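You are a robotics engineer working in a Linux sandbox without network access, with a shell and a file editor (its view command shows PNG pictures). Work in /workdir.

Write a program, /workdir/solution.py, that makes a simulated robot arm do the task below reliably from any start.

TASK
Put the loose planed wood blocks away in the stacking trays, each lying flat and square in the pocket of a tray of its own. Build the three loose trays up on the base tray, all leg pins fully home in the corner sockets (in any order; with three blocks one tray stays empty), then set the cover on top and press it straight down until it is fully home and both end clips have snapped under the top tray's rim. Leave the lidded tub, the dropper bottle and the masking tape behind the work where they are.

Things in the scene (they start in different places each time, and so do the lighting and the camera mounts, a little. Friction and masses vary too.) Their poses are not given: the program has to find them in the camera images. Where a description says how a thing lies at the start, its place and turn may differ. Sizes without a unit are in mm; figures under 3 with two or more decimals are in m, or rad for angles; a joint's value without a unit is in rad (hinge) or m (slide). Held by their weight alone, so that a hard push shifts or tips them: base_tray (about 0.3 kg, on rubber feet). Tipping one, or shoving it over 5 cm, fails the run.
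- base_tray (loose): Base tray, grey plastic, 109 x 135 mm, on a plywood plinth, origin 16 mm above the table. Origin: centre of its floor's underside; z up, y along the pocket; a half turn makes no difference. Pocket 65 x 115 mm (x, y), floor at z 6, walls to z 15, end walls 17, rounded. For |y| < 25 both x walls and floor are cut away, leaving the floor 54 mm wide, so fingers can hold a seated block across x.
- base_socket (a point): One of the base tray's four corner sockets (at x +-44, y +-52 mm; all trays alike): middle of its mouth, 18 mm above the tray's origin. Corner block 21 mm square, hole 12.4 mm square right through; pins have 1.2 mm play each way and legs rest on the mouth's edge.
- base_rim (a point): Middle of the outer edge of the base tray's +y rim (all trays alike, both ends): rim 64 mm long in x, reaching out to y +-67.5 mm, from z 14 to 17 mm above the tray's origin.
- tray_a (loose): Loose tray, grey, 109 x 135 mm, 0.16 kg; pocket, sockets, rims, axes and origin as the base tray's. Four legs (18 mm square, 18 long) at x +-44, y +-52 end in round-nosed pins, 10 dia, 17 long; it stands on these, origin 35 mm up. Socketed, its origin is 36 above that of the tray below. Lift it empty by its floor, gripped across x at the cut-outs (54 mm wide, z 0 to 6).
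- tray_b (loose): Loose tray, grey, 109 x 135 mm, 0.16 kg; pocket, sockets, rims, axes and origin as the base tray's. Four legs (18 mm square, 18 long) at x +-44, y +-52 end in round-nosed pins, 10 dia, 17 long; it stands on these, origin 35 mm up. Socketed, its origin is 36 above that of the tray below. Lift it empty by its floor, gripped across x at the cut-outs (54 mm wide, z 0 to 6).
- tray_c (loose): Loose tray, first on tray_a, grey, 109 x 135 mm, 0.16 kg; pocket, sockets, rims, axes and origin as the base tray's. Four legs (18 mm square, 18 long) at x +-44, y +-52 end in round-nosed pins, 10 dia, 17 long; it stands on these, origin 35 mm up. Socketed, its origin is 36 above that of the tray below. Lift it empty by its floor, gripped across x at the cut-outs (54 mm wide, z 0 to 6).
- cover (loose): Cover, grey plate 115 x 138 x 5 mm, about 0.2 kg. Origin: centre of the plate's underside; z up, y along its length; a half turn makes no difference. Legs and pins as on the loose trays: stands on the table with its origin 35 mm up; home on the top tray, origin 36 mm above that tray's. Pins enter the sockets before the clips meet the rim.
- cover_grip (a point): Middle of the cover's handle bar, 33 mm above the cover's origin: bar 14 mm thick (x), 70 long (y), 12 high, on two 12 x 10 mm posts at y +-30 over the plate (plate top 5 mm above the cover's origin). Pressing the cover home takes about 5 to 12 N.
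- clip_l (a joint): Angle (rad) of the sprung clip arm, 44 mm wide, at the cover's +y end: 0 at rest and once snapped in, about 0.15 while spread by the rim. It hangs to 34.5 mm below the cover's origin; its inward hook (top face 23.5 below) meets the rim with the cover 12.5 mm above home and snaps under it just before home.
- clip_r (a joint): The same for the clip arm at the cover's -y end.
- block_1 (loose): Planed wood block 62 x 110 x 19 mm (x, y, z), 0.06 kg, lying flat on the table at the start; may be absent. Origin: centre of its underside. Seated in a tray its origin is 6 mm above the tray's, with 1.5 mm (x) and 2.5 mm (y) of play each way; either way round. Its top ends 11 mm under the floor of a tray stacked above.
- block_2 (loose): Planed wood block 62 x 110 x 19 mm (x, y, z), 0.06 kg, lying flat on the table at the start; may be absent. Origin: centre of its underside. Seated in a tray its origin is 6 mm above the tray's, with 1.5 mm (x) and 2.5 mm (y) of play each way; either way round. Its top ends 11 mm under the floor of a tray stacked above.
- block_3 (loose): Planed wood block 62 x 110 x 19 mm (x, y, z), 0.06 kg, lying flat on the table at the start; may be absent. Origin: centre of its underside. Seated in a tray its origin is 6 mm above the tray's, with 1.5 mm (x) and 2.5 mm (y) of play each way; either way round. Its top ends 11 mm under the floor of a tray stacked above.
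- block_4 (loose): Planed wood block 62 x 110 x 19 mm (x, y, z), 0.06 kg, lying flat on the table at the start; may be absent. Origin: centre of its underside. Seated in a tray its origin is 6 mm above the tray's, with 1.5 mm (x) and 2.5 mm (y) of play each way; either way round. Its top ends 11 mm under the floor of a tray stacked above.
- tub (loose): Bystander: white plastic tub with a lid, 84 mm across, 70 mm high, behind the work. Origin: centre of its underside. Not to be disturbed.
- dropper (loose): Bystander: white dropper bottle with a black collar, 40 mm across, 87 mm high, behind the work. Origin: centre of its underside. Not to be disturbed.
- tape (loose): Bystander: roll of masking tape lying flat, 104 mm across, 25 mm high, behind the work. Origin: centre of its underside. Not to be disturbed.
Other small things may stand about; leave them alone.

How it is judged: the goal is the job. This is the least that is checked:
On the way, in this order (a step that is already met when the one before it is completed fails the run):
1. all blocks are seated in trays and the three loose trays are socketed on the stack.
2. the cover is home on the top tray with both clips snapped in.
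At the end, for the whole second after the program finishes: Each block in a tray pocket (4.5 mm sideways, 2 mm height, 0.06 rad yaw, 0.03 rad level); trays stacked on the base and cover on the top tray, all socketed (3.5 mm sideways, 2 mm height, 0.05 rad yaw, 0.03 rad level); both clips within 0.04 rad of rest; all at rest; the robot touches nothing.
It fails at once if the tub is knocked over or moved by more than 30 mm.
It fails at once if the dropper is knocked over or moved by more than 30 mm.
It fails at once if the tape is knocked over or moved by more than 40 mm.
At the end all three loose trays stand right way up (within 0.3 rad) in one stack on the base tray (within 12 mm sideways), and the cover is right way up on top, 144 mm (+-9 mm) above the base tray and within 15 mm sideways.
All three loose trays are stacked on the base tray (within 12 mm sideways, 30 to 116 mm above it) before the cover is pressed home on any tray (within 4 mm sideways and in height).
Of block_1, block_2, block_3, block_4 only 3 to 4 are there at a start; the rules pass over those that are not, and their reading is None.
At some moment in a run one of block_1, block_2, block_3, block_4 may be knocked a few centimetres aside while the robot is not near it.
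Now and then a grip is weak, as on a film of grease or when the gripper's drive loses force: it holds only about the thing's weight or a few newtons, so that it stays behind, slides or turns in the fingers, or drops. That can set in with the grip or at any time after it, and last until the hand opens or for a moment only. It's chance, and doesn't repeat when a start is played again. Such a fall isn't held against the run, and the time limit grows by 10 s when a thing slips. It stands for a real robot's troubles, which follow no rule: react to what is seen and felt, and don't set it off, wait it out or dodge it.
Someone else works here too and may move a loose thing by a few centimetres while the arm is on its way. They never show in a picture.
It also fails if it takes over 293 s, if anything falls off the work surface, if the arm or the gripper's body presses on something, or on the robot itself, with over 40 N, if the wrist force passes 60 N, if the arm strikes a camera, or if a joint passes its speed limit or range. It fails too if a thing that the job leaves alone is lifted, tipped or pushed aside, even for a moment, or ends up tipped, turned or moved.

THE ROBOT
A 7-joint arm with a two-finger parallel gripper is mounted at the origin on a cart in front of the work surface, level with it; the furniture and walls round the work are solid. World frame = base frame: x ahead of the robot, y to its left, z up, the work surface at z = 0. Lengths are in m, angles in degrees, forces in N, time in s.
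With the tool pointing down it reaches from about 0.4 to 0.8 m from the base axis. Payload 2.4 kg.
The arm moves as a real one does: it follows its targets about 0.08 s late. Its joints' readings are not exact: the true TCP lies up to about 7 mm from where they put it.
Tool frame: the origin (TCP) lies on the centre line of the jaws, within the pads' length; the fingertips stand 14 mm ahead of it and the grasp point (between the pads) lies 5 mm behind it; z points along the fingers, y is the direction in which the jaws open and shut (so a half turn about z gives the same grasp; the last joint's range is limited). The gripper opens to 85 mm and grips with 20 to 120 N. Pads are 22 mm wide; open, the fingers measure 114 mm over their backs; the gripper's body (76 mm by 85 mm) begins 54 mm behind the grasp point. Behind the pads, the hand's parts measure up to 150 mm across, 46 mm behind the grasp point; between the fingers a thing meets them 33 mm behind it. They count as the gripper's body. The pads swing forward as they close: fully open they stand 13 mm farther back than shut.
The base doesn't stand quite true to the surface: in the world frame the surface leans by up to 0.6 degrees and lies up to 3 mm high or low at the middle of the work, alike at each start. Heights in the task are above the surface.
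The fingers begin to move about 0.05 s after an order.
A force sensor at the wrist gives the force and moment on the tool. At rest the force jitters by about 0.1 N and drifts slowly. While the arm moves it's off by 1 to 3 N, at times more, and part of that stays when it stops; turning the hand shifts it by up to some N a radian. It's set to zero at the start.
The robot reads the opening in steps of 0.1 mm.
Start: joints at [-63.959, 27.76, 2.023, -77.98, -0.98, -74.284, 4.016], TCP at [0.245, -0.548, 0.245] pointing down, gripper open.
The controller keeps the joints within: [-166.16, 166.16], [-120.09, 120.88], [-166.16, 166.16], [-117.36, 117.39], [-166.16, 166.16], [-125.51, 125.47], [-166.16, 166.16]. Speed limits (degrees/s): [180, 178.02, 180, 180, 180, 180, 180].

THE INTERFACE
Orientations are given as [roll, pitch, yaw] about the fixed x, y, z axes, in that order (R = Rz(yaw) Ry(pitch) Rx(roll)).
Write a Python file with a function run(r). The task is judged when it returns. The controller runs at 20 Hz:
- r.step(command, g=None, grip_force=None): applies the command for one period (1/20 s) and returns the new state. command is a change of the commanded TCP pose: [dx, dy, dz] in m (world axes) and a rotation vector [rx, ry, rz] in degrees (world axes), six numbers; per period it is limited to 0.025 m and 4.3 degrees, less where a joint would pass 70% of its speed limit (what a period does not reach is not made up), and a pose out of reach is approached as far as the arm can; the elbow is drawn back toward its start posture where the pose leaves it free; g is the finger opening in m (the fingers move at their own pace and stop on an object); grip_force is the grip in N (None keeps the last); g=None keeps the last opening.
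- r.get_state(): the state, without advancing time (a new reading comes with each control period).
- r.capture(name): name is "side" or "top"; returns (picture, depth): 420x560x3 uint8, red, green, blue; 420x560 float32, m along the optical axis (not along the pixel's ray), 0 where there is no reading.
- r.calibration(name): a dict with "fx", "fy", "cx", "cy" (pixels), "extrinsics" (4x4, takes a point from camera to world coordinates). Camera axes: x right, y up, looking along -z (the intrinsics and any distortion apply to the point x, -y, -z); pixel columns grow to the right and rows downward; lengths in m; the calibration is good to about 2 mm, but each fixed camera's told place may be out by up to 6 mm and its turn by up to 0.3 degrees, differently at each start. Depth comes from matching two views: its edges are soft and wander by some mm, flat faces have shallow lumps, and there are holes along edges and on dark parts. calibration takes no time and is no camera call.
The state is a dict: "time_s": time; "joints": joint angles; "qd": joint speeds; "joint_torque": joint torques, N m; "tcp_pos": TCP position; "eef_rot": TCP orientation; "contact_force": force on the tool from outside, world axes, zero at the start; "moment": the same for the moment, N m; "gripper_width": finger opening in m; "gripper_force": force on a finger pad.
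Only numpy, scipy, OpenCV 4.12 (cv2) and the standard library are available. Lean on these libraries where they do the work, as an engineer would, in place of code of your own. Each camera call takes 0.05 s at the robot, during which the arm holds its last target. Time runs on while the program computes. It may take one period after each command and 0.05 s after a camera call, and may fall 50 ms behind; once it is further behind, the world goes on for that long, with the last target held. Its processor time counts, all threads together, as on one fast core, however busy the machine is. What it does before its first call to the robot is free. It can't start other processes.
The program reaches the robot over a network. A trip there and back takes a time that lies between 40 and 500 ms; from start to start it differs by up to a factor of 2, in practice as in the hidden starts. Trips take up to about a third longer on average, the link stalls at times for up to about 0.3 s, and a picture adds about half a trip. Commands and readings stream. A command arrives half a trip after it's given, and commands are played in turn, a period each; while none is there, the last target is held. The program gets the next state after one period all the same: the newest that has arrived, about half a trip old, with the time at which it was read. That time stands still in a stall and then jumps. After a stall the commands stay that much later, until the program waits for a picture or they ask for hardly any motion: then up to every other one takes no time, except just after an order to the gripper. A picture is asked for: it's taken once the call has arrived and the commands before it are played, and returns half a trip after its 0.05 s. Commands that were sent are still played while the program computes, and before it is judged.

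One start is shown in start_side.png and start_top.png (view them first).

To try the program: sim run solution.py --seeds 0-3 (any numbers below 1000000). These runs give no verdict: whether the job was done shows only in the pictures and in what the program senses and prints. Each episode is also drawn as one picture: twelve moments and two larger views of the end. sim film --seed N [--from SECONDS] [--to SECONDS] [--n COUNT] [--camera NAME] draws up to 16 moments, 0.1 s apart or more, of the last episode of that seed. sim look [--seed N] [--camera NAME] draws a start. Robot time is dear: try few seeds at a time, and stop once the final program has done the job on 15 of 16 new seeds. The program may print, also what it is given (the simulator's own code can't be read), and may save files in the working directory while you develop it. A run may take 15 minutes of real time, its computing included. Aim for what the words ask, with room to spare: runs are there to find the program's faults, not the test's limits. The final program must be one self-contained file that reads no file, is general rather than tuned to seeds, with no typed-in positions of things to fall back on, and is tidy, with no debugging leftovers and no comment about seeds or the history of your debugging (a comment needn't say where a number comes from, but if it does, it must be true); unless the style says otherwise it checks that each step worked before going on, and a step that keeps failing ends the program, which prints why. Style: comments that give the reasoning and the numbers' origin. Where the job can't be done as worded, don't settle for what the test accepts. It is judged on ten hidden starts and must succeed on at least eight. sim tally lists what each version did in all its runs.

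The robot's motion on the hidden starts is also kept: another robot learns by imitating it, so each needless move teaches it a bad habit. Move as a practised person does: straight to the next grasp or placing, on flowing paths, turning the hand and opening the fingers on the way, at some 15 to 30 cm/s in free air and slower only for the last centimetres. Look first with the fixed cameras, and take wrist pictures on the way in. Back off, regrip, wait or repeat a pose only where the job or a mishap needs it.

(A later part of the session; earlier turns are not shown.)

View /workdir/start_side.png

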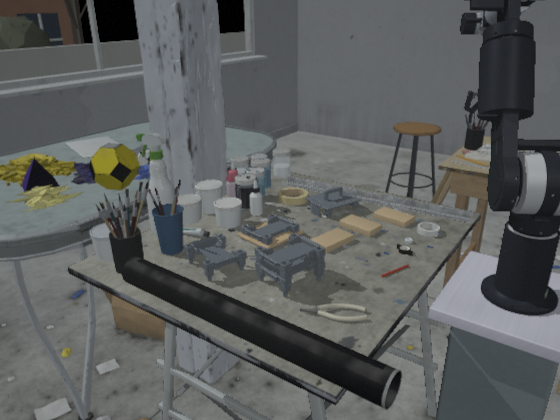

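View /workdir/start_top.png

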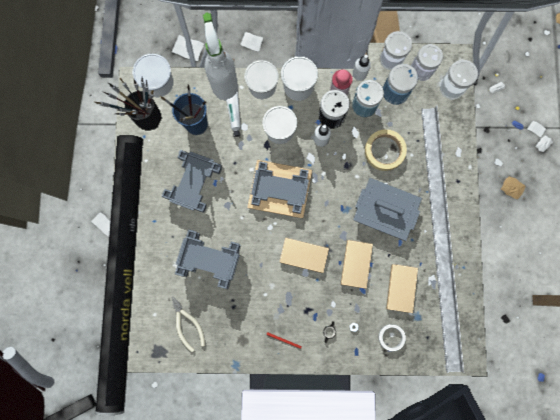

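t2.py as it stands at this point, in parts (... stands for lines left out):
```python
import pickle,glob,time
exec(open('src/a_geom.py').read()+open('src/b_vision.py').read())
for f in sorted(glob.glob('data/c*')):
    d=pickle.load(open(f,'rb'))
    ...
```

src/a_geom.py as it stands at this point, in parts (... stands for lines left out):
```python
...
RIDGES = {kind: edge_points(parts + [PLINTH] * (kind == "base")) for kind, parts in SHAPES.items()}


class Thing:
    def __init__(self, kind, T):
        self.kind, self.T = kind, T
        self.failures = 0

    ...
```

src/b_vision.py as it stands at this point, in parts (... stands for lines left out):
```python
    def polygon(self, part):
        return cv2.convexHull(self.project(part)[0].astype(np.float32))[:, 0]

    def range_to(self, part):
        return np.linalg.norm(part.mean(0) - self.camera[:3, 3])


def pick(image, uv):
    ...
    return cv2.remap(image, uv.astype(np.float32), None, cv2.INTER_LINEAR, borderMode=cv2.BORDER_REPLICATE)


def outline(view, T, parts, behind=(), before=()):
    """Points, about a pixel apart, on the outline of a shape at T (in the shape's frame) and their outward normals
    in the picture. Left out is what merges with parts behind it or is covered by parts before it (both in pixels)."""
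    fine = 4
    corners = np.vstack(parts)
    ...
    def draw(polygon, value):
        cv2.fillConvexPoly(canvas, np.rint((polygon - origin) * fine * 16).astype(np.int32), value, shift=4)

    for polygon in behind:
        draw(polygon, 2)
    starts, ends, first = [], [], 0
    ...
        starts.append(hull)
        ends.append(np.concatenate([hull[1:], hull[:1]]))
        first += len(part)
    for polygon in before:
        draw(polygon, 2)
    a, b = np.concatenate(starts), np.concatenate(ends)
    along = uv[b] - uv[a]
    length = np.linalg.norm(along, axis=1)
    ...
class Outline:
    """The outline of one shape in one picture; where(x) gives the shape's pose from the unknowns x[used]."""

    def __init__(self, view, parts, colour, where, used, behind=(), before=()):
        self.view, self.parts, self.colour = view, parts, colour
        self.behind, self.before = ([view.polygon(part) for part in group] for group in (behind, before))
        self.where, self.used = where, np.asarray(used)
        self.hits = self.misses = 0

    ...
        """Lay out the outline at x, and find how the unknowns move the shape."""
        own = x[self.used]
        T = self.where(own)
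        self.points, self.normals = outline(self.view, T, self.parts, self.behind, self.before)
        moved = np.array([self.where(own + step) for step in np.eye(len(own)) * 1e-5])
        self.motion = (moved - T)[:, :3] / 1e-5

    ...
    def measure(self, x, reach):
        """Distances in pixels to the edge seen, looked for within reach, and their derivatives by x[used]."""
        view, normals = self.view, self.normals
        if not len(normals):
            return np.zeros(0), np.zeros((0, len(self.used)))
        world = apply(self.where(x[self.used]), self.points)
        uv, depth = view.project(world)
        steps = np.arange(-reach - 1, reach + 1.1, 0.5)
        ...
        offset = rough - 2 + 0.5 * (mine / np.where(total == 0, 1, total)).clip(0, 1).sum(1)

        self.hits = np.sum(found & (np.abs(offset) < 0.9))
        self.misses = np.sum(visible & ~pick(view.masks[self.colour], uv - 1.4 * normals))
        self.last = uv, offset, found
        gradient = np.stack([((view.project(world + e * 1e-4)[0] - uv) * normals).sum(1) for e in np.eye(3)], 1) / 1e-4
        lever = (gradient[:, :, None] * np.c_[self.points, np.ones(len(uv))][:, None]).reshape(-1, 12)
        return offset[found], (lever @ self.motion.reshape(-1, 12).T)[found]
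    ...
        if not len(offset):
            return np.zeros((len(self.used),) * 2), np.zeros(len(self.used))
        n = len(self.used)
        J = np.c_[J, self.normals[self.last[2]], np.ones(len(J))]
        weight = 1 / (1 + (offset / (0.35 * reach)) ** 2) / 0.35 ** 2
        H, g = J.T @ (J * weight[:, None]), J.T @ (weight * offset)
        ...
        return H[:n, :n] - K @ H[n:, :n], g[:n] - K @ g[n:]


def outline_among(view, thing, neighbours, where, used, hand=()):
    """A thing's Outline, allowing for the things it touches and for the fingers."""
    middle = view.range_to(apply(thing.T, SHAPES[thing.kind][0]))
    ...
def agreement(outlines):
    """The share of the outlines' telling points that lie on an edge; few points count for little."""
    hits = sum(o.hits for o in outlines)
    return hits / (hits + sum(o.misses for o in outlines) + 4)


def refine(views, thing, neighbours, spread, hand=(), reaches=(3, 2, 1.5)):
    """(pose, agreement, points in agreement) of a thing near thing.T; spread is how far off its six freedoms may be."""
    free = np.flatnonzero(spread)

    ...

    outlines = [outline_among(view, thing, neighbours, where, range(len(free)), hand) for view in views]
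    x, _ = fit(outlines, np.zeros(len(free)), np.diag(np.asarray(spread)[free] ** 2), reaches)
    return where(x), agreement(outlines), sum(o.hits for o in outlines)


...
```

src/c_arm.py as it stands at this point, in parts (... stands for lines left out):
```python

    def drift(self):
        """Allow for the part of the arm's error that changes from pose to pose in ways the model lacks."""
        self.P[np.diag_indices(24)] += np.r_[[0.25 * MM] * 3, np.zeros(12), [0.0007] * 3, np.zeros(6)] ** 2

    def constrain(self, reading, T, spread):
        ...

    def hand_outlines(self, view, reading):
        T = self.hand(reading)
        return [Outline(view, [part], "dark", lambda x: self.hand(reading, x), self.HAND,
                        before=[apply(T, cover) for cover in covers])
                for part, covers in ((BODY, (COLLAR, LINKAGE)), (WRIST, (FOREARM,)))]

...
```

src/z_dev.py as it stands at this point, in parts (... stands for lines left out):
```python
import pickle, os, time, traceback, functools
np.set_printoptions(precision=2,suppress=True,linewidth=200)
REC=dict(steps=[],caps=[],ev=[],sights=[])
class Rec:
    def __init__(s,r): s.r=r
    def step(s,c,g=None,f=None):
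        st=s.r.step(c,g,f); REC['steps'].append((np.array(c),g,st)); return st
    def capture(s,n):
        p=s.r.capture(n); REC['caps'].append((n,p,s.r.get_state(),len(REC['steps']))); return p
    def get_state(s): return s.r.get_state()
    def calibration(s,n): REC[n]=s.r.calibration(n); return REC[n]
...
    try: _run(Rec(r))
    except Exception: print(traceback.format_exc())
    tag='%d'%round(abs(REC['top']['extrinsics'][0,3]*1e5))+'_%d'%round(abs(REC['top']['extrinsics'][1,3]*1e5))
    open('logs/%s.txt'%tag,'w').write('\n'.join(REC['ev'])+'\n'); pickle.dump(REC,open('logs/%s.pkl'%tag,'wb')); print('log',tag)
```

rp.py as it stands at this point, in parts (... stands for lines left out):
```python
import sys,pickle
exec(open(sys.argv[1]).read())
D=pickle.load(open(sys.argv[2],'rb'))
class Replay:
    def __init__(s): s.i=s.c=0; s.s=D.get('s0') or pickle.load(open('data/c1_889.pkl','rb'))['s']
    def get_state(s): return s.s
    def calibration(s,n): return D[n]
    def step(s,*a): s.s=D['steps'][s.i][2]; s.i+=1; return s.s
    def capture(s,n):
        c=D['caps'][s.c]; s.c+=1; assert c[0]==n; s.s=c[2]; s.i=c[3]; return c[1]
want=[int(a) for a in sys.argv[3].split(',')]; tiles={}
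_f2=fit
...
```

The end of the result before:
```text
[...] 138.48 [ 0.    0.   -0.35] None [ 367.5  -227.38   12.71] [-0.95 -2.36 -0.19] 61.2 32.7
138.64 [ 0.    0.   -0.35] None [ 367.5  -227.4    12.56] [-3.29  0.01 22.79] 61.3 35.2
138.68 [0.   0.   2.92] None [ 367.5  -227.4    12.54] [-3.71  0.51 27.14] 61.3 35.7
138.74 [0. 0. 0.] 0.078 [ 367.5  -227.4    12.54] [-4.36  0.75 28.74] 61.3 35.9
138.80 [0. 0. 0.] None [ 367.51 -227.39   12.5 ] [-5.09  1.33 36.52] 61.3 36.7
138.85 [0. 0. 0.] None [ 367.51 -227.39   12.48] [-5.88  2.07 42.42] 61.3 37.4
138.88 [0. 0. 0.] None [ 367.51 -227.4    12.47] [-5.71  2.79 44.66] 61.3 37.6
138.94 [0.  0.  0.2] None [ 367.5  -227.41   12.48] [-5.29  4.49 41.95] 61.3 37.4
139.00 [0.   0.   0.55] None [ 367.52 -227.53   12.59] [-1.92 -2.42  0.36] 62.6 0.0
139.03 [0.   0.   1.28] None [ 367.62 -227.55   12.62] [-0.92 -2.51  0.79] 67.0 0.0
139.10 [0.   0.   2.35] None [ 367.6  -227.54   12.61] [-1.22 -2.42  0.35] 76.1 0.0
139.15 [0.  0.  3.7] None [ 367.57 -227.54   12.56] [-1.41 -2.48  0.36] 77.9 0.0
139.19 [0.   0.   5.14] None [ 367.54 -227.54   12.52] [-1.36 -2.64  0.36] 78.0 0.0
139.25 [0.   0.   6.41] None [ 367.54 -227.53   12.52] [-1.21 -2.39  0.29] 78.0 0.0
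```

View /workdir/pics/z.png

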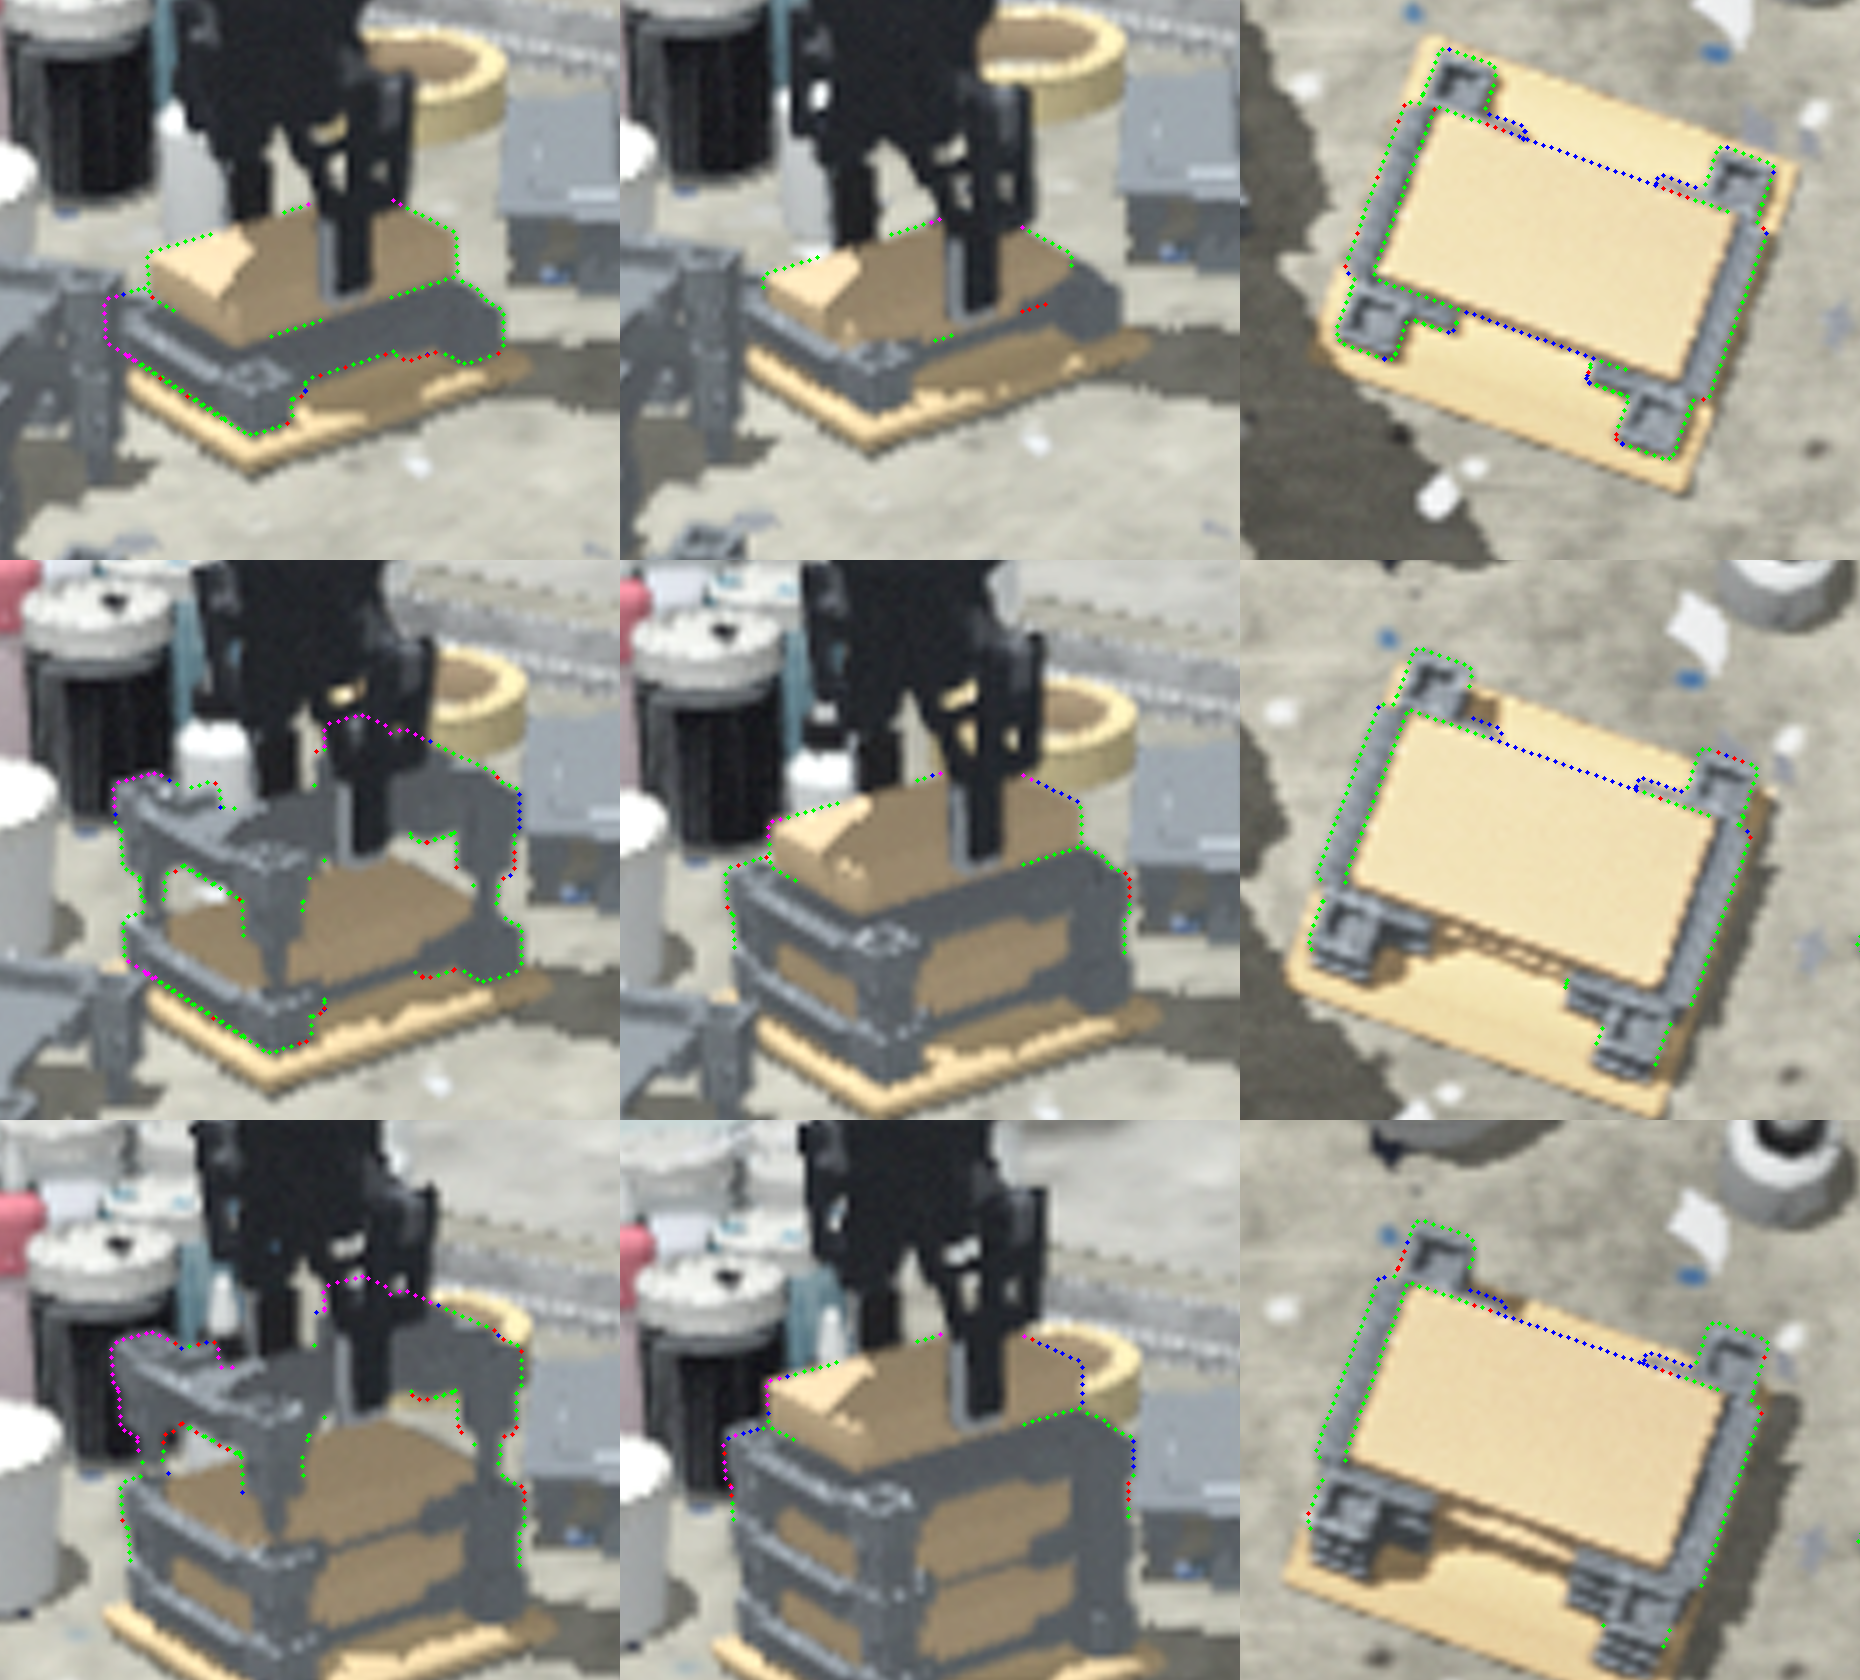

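```bash
cd /workdir; rm logs/*; python3 - <<'E'
def rep(s,a,b,n=1):
    assert a in s,a
    return s.replace(a,b)
s=open('src/a_geom.py').read()
s=rep(s,'''

class Thing:''','''

def bounds(parts):
    return np.array([[part.min(0) for part in parts], [part.max(0) for part in parts]])


BOUNDS = {kind: bounds(parts) for kind, parts in SHAPES.items()}


class Thing:''')
open('src/a_geom.py','w').write(s)

s=open('src/b_vision.py').read()
s=rep(s,'''def outline(view, T, parts, behind=(), before=()):
    """Points, about a pixel apart, on the outline of a shape at T (in the shape's frame) and their outward normals
    in the picture. Left out is what merges with parts behind it or is covered by parts before it (both in pixels)."""''',
'''def outline(view, T, parts, alike=()):
    """Points, about a pixel apart, on the outline of a shape at T (in the shape's frame) and their outward normals
    in the picture. Left out is what merges with the polygons (in pixels) of things that look alike."""''')
s=rep(s,"for polygon in behind:","for polygon in alike:")
s=rep(s,'''    for polygon in before:
        draw(polygon, 2)
''','')
s=rep(s,'''    def range_to(self, part):
        return np.linalg.norm(part.mean(0) - self.camera[:3, 3])
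''','''    def blocked(self, uv, depth, T, boxes):
        """Whether the rays through the pixels meet one of the boxes (their low and high corners, in the frame T)
        before the given depth."""
        c, camera = self.lens, inv(T) @ self.camera
        rays = np.c_[(uv[:, 0] - c["cx"]) / c["fx"], (c["cy"] - uv[:, 1]) / c["fy"], -np.ones(len(uv))]
        per_metre = (1 / (camera[:3, :3] @ rays.T + 1e-12))[:, None]
        a, b = (corner.T[..., None] * per_metre for corner in boxes - camera[:3, 3])
        enters, leaves = np.minimum(a, b).max(0), np.maximum(a, b).min(0)
        return (enters < np.minimum(leaves, depth)).any(0)
''')
s=rep(s,'''    def __init__(self, view, parts, colour, where, used, behind=(), before=()):
        self.view, self.parts, self.colour = view, parts, colour
        self.behind, self.before = ([view.polygon(part) for part in group] for group in (behind, before))
''','''    def __init__(self, view, parts, colour, where, used, alike=(), solids=()):
        self.view, self.parts, self.colour = view, parts, colour
        self.alike, self.solids = [view.polygon(part) for part in alike], solids
''')
s=rep(s,'''        self.points, self.normals = outline(self.view, T, self.parts, self.behind, self.before)
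''','''        points, normals = outline(self.view, T, self.parts, self.alike)
        uv, depth = self.view.project(apply(T, points))
        clear = np.ones(len(uv), bool)
        for solid, side in itertools.product(self.solids, (-1.2, 0.8)):
            clear &= ~self.view.blocked(uv + side * normals, depth - 2 * MM, *solid)
        self.points, self.normals = points[clear], normals[clear]
''')
a=s.index("def outline_among"); b=s.index("def fit(")
s=s[:a]+'''def outline_among(view, thing, others, where, used, hand=None):
    """A thing's Outline, allowing for the things it touches and for the fingers (their frame and boxes)."""
    near = [other for other in others
            if other is not thing and apart(other.T, thing.T) < 0.1 and abs(other.T[2, 3] - thing.T[2, 3]) < 0.07]
    alike = [part for other in near if COLOUR[other.kind] == COLOUR[thing.kind] for part in other.parts()]
    solids = [(other.T, BOUNDS[other.kind]) for other in near] + ([hand] if hand else [])
    return Outline(view, SHAPES[thing.kind], COLOUR[thing.kind], where, used, alike, solids)


'''+s[b:]
s=rep(s,'''        self.misses = np.sum(visible & ~pick(view.masks[self.colour], uv - 1.4 * normals))
        self.last = uv, offset, found
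''','''        absent = visible & ~pick(view.masks[self.colour], uv - 1.4 * normals)
        self.misses = np.sum((absent | found) & ~(found & (np.abs(offset) < 1.3)))
        self.found = found
''')
s=rep(s,"self.normals[self.last[2]]","self.normals[self.found]")
s=rep(s,'''        if not len(normals):
            return''','''        if not len(normals):
            self.hits = self.misses = 0
            return''')
s=rep(s,'''def refine(views, thing, neighbours, spread, hand=(), reaches=(3, 2, 1.5)):
    """(pose, agreement, points in agreement) of a thing near thing.T; spread is how far off its six freedoms may be."""''',
'''def refine(views, thing, neighbours, spread, hand=None, reaches=(3, 2, 1.5)):
    """(pose, agreement, telling points) of a thing near thing.T; spread is how far off its six freedoms may be."""''')
s=rep(s,"agreement(outlines), sum(o.hits for o in outlines)","agreement(outlines), sum(o.hits + o.misses for o in outlines)")
s=rep(s,"""lie on an edge; few points count for little.\"\"\"""","""lie on an edge.\"\"\"""").replace("for o in outlines) + 4)","for o in outlines) + 1)")
open('src/b_vision.py','w').write(s)

s=open('src/c_arm.py').read()
s=rep(s,'''self.HAND,
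                        before=[apply(T, cover) for cover in covers])''','''self.HAND,
                        [apply(T, cover) for cover in covers])''')
s=rep(s,"[0.0007] * 3","[0.0002] * 3")
open('src/c_arm.py','w').write(s)

s=open('src/d_job.py').read()
s=rep(s,'''        T = self.eye.hand(self.arm.reading())
        return [apply(T, part) for part in fingers(self.arm.width)]
''','''        return self.eye.hand(self.arm.reading()), bounds(fingers(self.arm.width))
''').replace("hand_parts","finger_boxes")
s=rep(s,'''        return square and apart(T, home) < 4 * MM and abs(T[2, 3] - home[2, 3]) < 2.5 * MM and tilt_of(T) < 0.04
''','''        highest = abs(T[2, 3] - home[2, 3]) + np.abs(T[2, :2]) @ (0.04, 0.055)
        return square and apart(T, home) < 4.5 * MM and highest < 5.5 * MM
''')
s=rep(s,'''        T, score, hits = refine([view], thing, around, ON_TABLE, self.finger_boxes())
        if score < GOOD_FIT:
            if hits < 0.75 * 20 and hits / max(score, 1e-6) < 20:
                return None
''','''        T, score, count = refine([view], thing, around, ON_TABLE, self.finger_boxes())
        if count < ENOUGH_POINTS:
            return None
        if score < GOOD_FIT:
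''')
s=rep(s,'''            T, score, hits = refine([view], guess, around, ON_TABLE, self.finger_boxes(), (4, 3, 2, 1.5))
            if score < GOOD_FIT or hits < 30:''','''            T, score, count = refine([view], guess, around, ON_TABLE, self.finger_boxes(), (4, 3, 2, 1.5))
            if score < GOOD_FIT or count < 1.5 * ENOUGH_POINTS:''')
s=rep(s,"GOOD_FIT = 0.75\n","AT_HOME = np.array([MM, MM, MM, 0, 0, 0.01])                 # and for one in the stack\nGOOD_FIT, POOR_FIT, ENOUGH_POINTS = 0.72, 0.5, 35           # true poses agree by 0.8 or more, false ones by about 0.3\n")
s=rep(s,'''    def sight_hand(''','''    def contradicts(self, view, thing, least=POOR_FIT):
        """Whether a picture says that a thing in the stack is not where it is believed to be."""
        _, score, count = refine([view], thing, self.things(), AT_HOME, self.finger_boxes(), (2, 1.5))
        return score < least and count > ENOUGH_POINTS / 2

    def sight_hand(''')
a=s.index("        self.track(top, self.top_tray())\n        if self.released_at"); b=s.index("        for thing in self.loose:\n            if apart(thing.T, self.arm.target)")
s=s[:a]+'''        self.track(top, self.top_tray())
        block = self.stack[-1]
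        if block.kind == "block":
            T, score, count = refine([top], block, self.stack, ON_TABLE)
            if count > ENOUGH_POINTS and (score < POOR_FIT or score > GOOD_FIT and not self.is_home(block, T)):
                raise Mishap("the last block no longer lies in its pocket")
            if count > 1.5 * ENOUGH_POINTS and score > GOOD_FIT:
                block.T = T
                # A block stays where the fingers left it, so seeing it there shows just where the hand was.
                if self.released_at is not None and apart(T, self.eye.load(self.released_at)) < 3 * MM:
                    self.eye.constrain(self.released_at, T, [0.4 * MM, 0.4 * MM, 1, 1, 1, 0.006])
        self.released_at = None
'''+s[b:]
s=rep(s,'''        arm.step(opening=max(0, how.width - 12 * MM), force=how.force)
        self.review(self.look("top"))
        for _ in range(30):
            if arm.state["gripper_force"] > 0.6 * how.force or arm.width < how.width - 4 * MM:
                break
            arm.step()
''','''        # The pads swing forward as they close, so snapping them shut would slam the thing onto the table.
        arm.step(opening=how.width + 5 * MM, force=how.force)
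        self.review(self.look("top"))
        for squeeze in np.minimum(np.arange(-3, 40, 2), 12) * MM:
            arm.step(opening=how.width - squeeze)
            if arm.state["gripper_force"] > 0.6 * how.force or arm.width < how.width - 4 * MM:
                break
        arm.step(opening=how.width - 12 * MM)
''')
s=rep(s,'''        self.insert(thing, seat)
        reading = arm.reading()
        if abs(reading[2, 3] - seat[2, 3]) < 3 * MM:
''','''        self.insert(thing, seat)
        reading = arm.reading()
        # If the stop was not felt at the height of home, the thing has slid in the fingers: the picture must decide.
        felt = abs(reading[2, 3] - seat[2, 3]) < 3 * MM
        if felt:
''')
a=s.index('        T, score, hits = refine([self.look("side")]'); b=s.index('            raise Mishap(f"the {thing.kind} does not lie home')
s=s[:a]+'''        if self.contradicts(self.look("side"), thing, POOR_FIT if felt else 0.8):
'''+s[b:]
a=s.index("        tray = self.top_tray()\n        for _ in range(3):"); b=s.index('        raise Mishap("the stack keeps moving")')
s=s[:a]+'''        for _ in range(3):
            self.travel(raised(self.hand_at_home(thing)[1], HANDLING[thing.kind].entry + 7 * MM))
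            side = self.look("side")
            self.check_load(side, thing)
            if not self.contradicts(side, self.stack[0]):
                if self.stack[-1].kind == "block" and self.contradicts(side, self.stack[-1]):
                    raise Mishap("the last block no longer lies in its pocket")
                return
            # Only the top camera places the stack well enough, and the arm is in its way.
            self.travel(pose((*self.picked_at[:2, 3], self.arm.target[2, 3]), self.arm.target[:3, :3]))
            before = self.top_tray().T
            if not self.track(self.look("top"), self.top_tray()):
                raise Mishap("the stack is not to be seen where it was")
'''.replace("            before = self.top_tray().T\n","")+s[b:]
s=rep(s,'''            height, wrench, aside = self.feel_down(seat, aside, how.entry, firm)''','''            height, wrench, aside = self.feel_down(seat, aside, how.entry, firm, -6 * MM)''')
s=rep(s,"def feel_down(self, seat, aside, entry, firm):","def feel_down(self, seat, aside, entry, firm, lowest):")
s=rep(s,"        lowest = -7 * MM if firm[1] > 10 else -5 * MM\n","")
s=rep(s,"or height < lowest:","or height < lowest + 0.5 * MM:")
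s=rep(s,"lower = max(z - speed * PERIOD, height - LEAD - max(wrench[2], 0) * 0.07 * MM)","lower = max(z - speed * PERIOD, height - LEAD - max(wrench[2], 0) * 0.07 * MM, lowest - 0.5 * MM)")
s=rep(s,'''                self.travel(raised(self.picked_at, 0.035))
                self.feel_down(raised(self.picked_at, 7 * MM), np.zeros(2), 0.02, (1, 15))''','''                self.travel(raised(self.picked_at, 0.025))
                self.feel_down(self.picked_at, np.zeros(2), 0.018, (1, 8), 0.5 * MM)''')
s=rep(s,'''        self.loose.remove(thing)
        lost = [other for other in self.loose if not self.burden_of(other) and self.track(top, other) is False]
        for missing in [thing] + lost:''','''        self.loose.remove(thing)
        lost = [other for other in self.loose if not self.burden_of(other) and self.track(top, other) is False]
        for missing in [thing] + lost:''')
a=s.index("        self.loose.remove(thing)\n        lost = "); b=s.index("    def put_back")
s=s[:a]+'''        # The thing in question may be anywhere, and so may the last block if it is not seen in its pocket.
        self.loose.remove(thing)
        lost = [thing] + [t for t in self.loose if not self.burden_of(t) and self.track(top, t) is False]
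        self.loose = [t for t in self.loose if t not in lost]
        self.track(top, self.top_tray())
        if self.stack[-1].kind == "block" and self.contradicts(top, self.stack[-1], GOOD_FIT):
            lost.insert(0, self.stack.pop())
        for missing in lost:
            T = find_anywhere(top, side, missing, self.things())
            if T is not None:
                standing = Thing(missing.kind, flat(*T[:2, 3], STANDS_AT[missing.kind], yaw_of(T)))
                if abs(T[2, 3] - standing.T[2, 3]) < 3 * MM and tilt_of(T) < 0.05:
                    T = refine([top, side], standing, self.things(), ON_TABLE)[0]
                missing.T = T
            elif missing is thing:
                raise GiveUp(f"the {thing.kind} is lost, or lies so that it cannot be gripped")
            # The cover's clips cannot be seen, so it always gets its press.
            if missing.kind != "cover" and self.is_home(missing, missing.T):
                missing.T = flat(*missing.T[:2, 3], self.home_of(missing)[2, 3], yaw_of(missing.T))
                self.stack.append(missing)
            else:
                self.loose.append(missing)

'''+s[b:]
open('src/d_job.py','w').write(s)

s=open('src/z_dev.py').read()
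s=rep(s,'''        st=s.r.step(c,g,f);''','''        t=time.time(); st=s.r.step(c,g,f); WALL[0]+=time.time()-t;''')
s=rep(s,"p=s.r.capture(n);","t=time.time(); p=s.r.capture(n); WALL[1]+=time.time()-t;")
s=rep(s,"class Rec:","WALL=[0,0]\nclass Rec:")
s=rep(s,"def __init__(s,r): s.r=r","def __init__(s,r): s.r=r; REC['s0']=r.get_state()")
s=rep(s,"; pickle.dump(REC,open('logs/%s.pkl'%tag,'wb')); print('log',tag)","""
    caps=REC.pop('caps'); pickle.dump(REC,open('logs/%s.pkl'%tag,'wb'))
    for i in range(0,len(caps),30): pickle.dump(caps[i:i+30],open('logs/%s.c%d'%(tag,i//30),'wb'))
    print('log',tag,'wall',WALL,len(REC['steps']),len(caps))""")
s=s.replace("hits %d","n %d")
s=rep(s,"_fit=fit;","""_meas=Outline.measure
def measure(self,x,reach):
    out=_meas(self,x,reach)
    if len(self.normals):
        off=np.zeros(len(self.found)); off[self.found]=out[0]; self.last=(self.view.project(apply(self.where(x[self.used]),self.points))[0],off,self.found)
    return out
Outline.measure=measure
_fit=fit;""")
open('src/z_dev.py','w').write(s)
s=open('rp.py').read()
s=rep(s,"class Replay","""import glob
if 'caps' not in D: D['caps']=sum([pickle.load(open(f,'rb')) for f in sorted(glob.glob(sys.argv[2][:-4]+'.c*'))],[])
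class Replay""")
s=rep(s,"def step(s,*a): s.s=D['steps'][s.i][2]; s.i+=1; return s.s","def step(s,*a):\n        if s.c>=len(D['caps']) or s.i<D['caps'][s.c][3] : s.s=D['steps'][s.i][2]; s.i+=1\n        return s.s")
s=rep(s,"ims=[im[","open('logs/replay.out','w').write('\\n'.join(REC['ev'])+'\\n')\nims=[im[")
open('rp.py','w').write(s)
E
sh mk.sh; python3 rp.py dev.py data/run0.pkl 5,6,8,10,15,18,20,21,25; cut -c1-220 logs/replay.out | head -90
```

View /workdir/pics/z.png

```text
45.6 s: the block caught 23 mm above home
45.6 s: the block caught 23 mm above home
45.6 s: the block caught 23 mm above home
ValueError('arange: cannot compute length')
  0.53 #0 c1 start lean [  0.     0.     1.33 -10.25   6.08   0.  ] {'top': np.float32(0.18413615), 'side': np.float32(0.16310665)} 8
  0.53 #0 c1 FETCH block [450.03 114.61   0.  ] 82 room [30.67 85.  ]
  4.42 #70 c2   sight True [(28, 9), (56, 0)] dhand [-0.8  -2.33 -1.48] err [ -0.54  -1.89  -0.71 -11.36   6.49   0.09]  lag [ 0.29 -0.64  1.38] 35ms
  4.42 #70 c2    refine side block d [-0.14  0.12  0.    0.    0.    0.49] score 0.99 n 87  12ms
  5.53 #87 c3    refine top base d [ 0.12 -0.08  0.    0.    0.    0.83] score 0.93 n 215  13ms
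  5.53 #87 c3    refine top cover d [ 0.   -0.08  0.    0.    0.   -1.53] score 0.97 n 178  14ms
  5.53 #87 c3    refine top tray d [-0.11 -0.13  0.    0.    0.    0.93] score 0.99 n 142  18ms
  5.53 #87 c3    refine top tray d [ 0.04 -0.09  0.    0.    0.   -0.09] score 0.98 n 211  15ms
  5.53 #87 c3    refine top block d [-0.01  0.05  0.    0.    0.   -1.44] score 0.99 n 121  12ms
  5.53 #87 c3    refine top block d [-0.08  0.06  0.    0.    0.    0.41] score 0.99 n 119  14ms
  5.53 #87 c3    refine top block d [-0.04  0.01  0.    0.    0.   -0.1 ] score 0.99 n 119  16ms
  5.92 #90 c4   sight True [(28, 10), (54, 0), (68, 0)] dhand [ 2.06 -2.73 -0.96] err [  1.35  -4.92  -1.7  -12.17   5.28  -3.82] dload [-0.44 -2.37 -0.03 -1.46 -0.9  -4.27] inhand [-2.82  0.01  0.24 -0.68 -2.92  0.37] l
  5.92 #90 c4 DELIVER w 61.3 f 32.6
  8.05 #127 c5   sight True [(30, 6), (55, 0), (64, 0)] dhand [ 0.01 -1.12 -0.14] err [  1.4   -5.94  -2.18 -12.36   3.12  -6.09] dload [-0.22 -1.72 -0.06 -3.05 -3.06 -2.1 ] inhand [-3.47 -0.03  0.15 -2.47 -5.3   0.21] l
  8.05 #127 c5    refine side base d [-0.37 -0.07 -0.77  0.    0.   -8.04] score 0.96 n 90  12ms
  9.99 #166 c5   FEEL h 0.20 aside [-0. -0.] w [0. 0. 0. 0. 0. 0.] maxlat 2.3 n 39
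 10.50 #170 c6    refine side block d [ 0.59  0.04  0.55  0.    0.   -2.02] score 0.97 n 30  157ms
 10.50 #170 c6 FETCH tray [670.53 236.3   71.  ] 16 room [60.54 77.  ]
 12.47 #204 c7   sight True [(32, 6), (61, 0)] dhand [1.08 0.56 0.03] err [  3.71  -5.14  -4.31 -13.18   2.37  -7.43]  lag [ 0.03 -0.71  0.42] 19ms
 12.47 #204 c7    refine side tray d [ 0.13 -0.12  0.    0.    0.   -4.72] score 0.93 n 74  16ms
 13.81 #225 c8    refine top base d [ 0.19 -0.06  0.    0.    0.    0.12] score 0.84 n 177  181ms
 13.81 #225 c8    refine top block d [ -0.63   0.29   0.     0.     0.   -10.  ] score 0.93 n 55  19ms
 13.81 #225 c8    refine top cover d [-0.01  0.03  0.    0.    0.    0.48] score 0.97 n 177  16ms
 13.81 #225 c8    refine top tray d [-0.14 -0.08  0.    0.    0.   -4.33] score 0.99 n 136  21ms
 13.81 #225 c8    refine top block d [ 0.02 -0.    0.    0.    0.   -0.  ] score 0.99 n 121  14ms
 13.81 #225 c8    refine top block d [ 0.07 -0.12  0.    0.    0.    2.06] score 0.99 n 118  14ms
 13.81 #225 c8    refine top block d [-0.02 -0.04  0.    0.    0.    0.2 ] score 0.99 n 119  22ms
 14.15 #227 c9   sight True [(30, 8), (60, 0), (47, 3)] dhand [ 0.71 -0.23  0.23] err [  3.89  -5.67  -3.99 -13.53   1.55  -9.88] dload [ 0.62  0.35  0.04  1.04 -2.89  0.36] inhand [ 0.23  0.07  0.02 -1.71  2.52 -0.26] l
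 14.15 #227 c9 DELIVER w 52.7 f 41.9
 16.13 #262 c10   sight True [(34, 2), (58, 0), (103, 2)] dhand [ 0.03 -0.15  0.26] err [  1.39  -5.59  -1.73 -14.5    1.46  -8.88] dload [ 0.21  0.35  0.37 -0.06 -1.47  1.56] inhand [ 0.77  0.07 -0.09 -2.71  3.84 -0.82]
 16.13 #262 c10    refine side base d [-0.21 -0.05 -0.32  0.    0.   -7.55] score 0.96 n 80  16ms
 16.13 #262 c10    refine side block d [0.81 0.14 0.76 0.   0.   4.93] score 0.97 n 29  11ms
 18.76 #314 c10   FEEL h 1.11 aside [-0.07  0.02] w [0. 0. 0. 0. 0. 0.] maxlat 3.3 n 52
 19.25 #318 c11    refine side tray d [ 0.47  0.37 -0.17  0.    0.   -5.02] score 0.98 n 57  12ms
 19.25 #318 c11 FETCH block [443.16  -7.65   0.  ] 73 room [120.38  85.  ]
 21.73 #362 c12   sight True [(34, 0), (56, 0)] dhand [ 0.37 -0.02  0.22] err [  0.79  -4.82  -0.1  -14.33   0.78  -8.51]  lag [0.12 0.13 0.62] 26ms
 21.73 #362 c12    refine side block d [0.05 0.13 0.   0.   0.   0.3 ] score 0.99 n 81  15ms
 22.99 #380 c13    refine top tray d [ 1.01 -0.1   0.    0.    0.    3.53] score 0.94 n 143  17ms
 22.99 #380 c13    refine top cover d [ 0.03 -0.01  0.    0.    0.   -0.44] score 0.97 n 177  15ms
 22.99 #380 c13    refine top tray d [0.13 0.12 0.   0.   0.   4.8 ] score 1.00 n 243  14ms
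 22.99 #380 c13    refine top block d [-0.02  0.01  0.    0.    0.    0.68] score 0.99 n 121  9ms
 22.99 #380 c13    refine top block d [ 0.01  0.06  0.    0.    0.   -1.04] score 0.99 n 119  9ms
 22.99 #380 c13    refine top tray d [ 0.11 -0.05  0.    0.    0.    0.74] score 0.99 n 235  15ms
 23.35 #383 c14   sight True [(34, 1), (55, 0), (63, 0)] dhand [ 0.36 -0.68 -0.19] err [  1.02  -5.8   -0.26 -14.46   0.48  -8.63] dload [-0.38 -0.54  0.14  0.31 -0.32 -0.39] inhand [-0.44  0.08 -0.27  0.42  0.42  0.28] 
 23.35 #383 c14 DELIVER w 61.3 f 31.8
 26.04 #425 c15   sight True [(34, 1), (58, 0), (41, 0)] dhand [-0.14 -0.02 -0.44] err [  1.79  -5.76  -2.29 -14.58   0.6   -8.72] dload [-0.17 -0.03 -0.48  0.05 -0.33 -0.17] inhand [-0.46  0.05 -0.23  0.05  0.74  0.35] 
 26.04 #425 c15    refine side base d [ 0.01  0.03 -0.17  0.    0.   -4.77] score 0.97 n 78  16ms
 28.73 #479 c15   FEEL h -0.19 aside [0. 0.] w [0. 0. 0. 0. 0. 0.] maxlat 1.5 n 54
 29.29 #483 c16    refine side block d [ 0.61  0.35 -0.01  0.    0.   -4.33] score 0.96 n 26  15ms
 29.29 #483 c16 FETCH tray [670.75 236.37  35.  ] 16 room [45.71 77.  ]
 31.37 #516 c17   sight True [(27, 8), (61, 0)] dhand [0.09 0.1  0.  ] err [  3.97  -5.69  -4.15 -14.75   0.34  -8.68]  lag [ 0.19 -0.71  0.55] 24ms
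 31.37 #516 c17    refine side tray d [-0.51  0.42  0.    0.    0.    0.58] score 0.98 n 181  15ms
 32.83 #537 c18    refine top tray d [ 0.16 -0.04  0.    0.    0.    1.37] score 0.84 n 122  178ms
 32.83 #537 c18    refine top block d [-0.86  1.03  0.    0.    0.   -5.75] score 0.97 n 61  15ms
 32.83 #537 c18    refine top cover d [-0.02 -0.02  0.    0.    0.    0.26] score 0.97 n 177  19ms
 32.83 #537 c18    refine top tray d [-0.11 -0.21  0.    0.    0.   -4.62] score 0.99 n 134  26ms
 32.83 #537 c18    refine top block d [ 0.05 -0.02  0.    0.    0.   -0.16] score 0.99 n 121  14ms
 32.83 #537 c18    refine top block d [-0.01 -0.06  0.    0.    0.    1.19] score 0.99 n 119  16ms
 33.20 #540 c19   sight True [(28, 8), (58, 0), (135, 2)] dhand [ 0.22 -0.26  0.07] err [  3.71  -6.11  -3.92 -14.55   0.43  -8.87] dload [ 0.15  0.28  0.03 -0.1  -1.29  0.8 ] inhand [ 0.22  0.08  0.26 -1.06 -0.21 -0.38]
 33.20 #540 c19 DELIVER w 52.7 f 41.8
 35.40 #576 c20   sight True [(33, 2), (58, 0), (74, 9)] dhand [0.26 0.03 0.26] err [  1.88  -5.08  -1.91 -14.41   0.65  -9.03] dload [ 0.26 -0.01  0.32 -1.46  0.91 -0.3 ] inhand [ 0.19  0.1   0.19 -0.94 -1.96 -0.24] lag
 35.40 #576 c20    refine side base d [-0.02  0.16 -0.36  0.    0.   -0.48] score 0.98 n 82  15ms
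 35.40 #576 c20    refine side block d [ 0.41  0.4  -0.26  0.    0.   -0.13] score 0.95 n 19  10ms
 37.80 #624 c20   FEEL h 0.82 aside [-0.03 -0.  ] w [0. 0. 0. 0. 0. 0.] maxlat 2.7 n 48
 38.29 #628 c21    refine side tray d [ 0.36  0.07  0.25  0.    0.   -6.47] score 0.95 n 37  199ms
 38.29 #628 c21 FETCH block [ 494.01 -232.85    0.  ] 102 room [598.52  85.  ]
 40.86 #673 c22   sight True [(28, 3), (50, 0)] dhand [ 0.97 -0.11  0.43] err [ -0.84  -5.84   1.95 -14.46   0.54  -8.92]  lag [-0.92  1.42 -0.38] 23ms
 40.86 #673 c22    refine side block d [-0.07  0.84  0.    0.    0.   -1.58] score 0.99 n 69  11ms
 42.08 #691 c23    refine top tray d [ 0.79 -0.25  0.    0.    0.   -0.13] score 0.97 n 143  17ms
 42.08 #691 c23    refine top cover d [ 0.19 -0.15  0.    0.    0.    2.87] score 0.97 n 137  12ms
 42.08 #691 c23    refine top tray d [0.1  0.18 0.   0.   0.   3.65] score 0.99 n 242  14ms
 42.08 #691 c23    refine top block d [  0.51  -0.57   0.     0.     0.   -19.67] score 0.83 n 22  9ms
 42.39 #693 c24   sight True [(27, 5), (51, 0), (63, 0)] dhand [-0.03  0.02 -0.15] err [ -0.98  -6.15   1.87 -14.76   0.73  -9.04] dload [ 0.09  0.04  0.02 -0.73  0.83 -0.2 ] inhand [ 0.48 -0.   -0.21 -0.28 -0.23  0.08] 
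 42.39 #693 c24 DELIVER w 61.3 f 33.6
 45.02 #739 c25   sight True [(33, 3), (58, 0), (36, 1)] dhand [ 0.17 -0.01 -0.03] err [  2.49  -4.99  -1.87 -14.7    0.63  -9.1 ] dload [ 0.13 -0.12  0.16  0.45 -0.27 -0.18] inhand [ 0.36  0.   -0.41 -0.32  0.2   0.19] 
 45.02 #739 c25    refine side base d [-0.06  0.17 -0.41  0.    0.    0.67] score 0.96 n 83  14ms
 45.56 #1143 c25   FEEL h 22.76 aside [0. 0.] w [-0. -0.  0. -0.  0.  0.] maxlat 0.8 n 404
 45.56 #1555 c25   FEEL h 22.76 aside [-2.3  -1.73] w [0. 0. 0. 0. 0. 0.] maxlat 0.0 n 404
 45.56 #1967 c25   FEEL h 22.76 aside [nan nan] w [0. 0. 0. 0. 0. 0.] maxlat 0.0 n 404
<string>:1095: RuntimeWarning: invalid value encountered in divide
```

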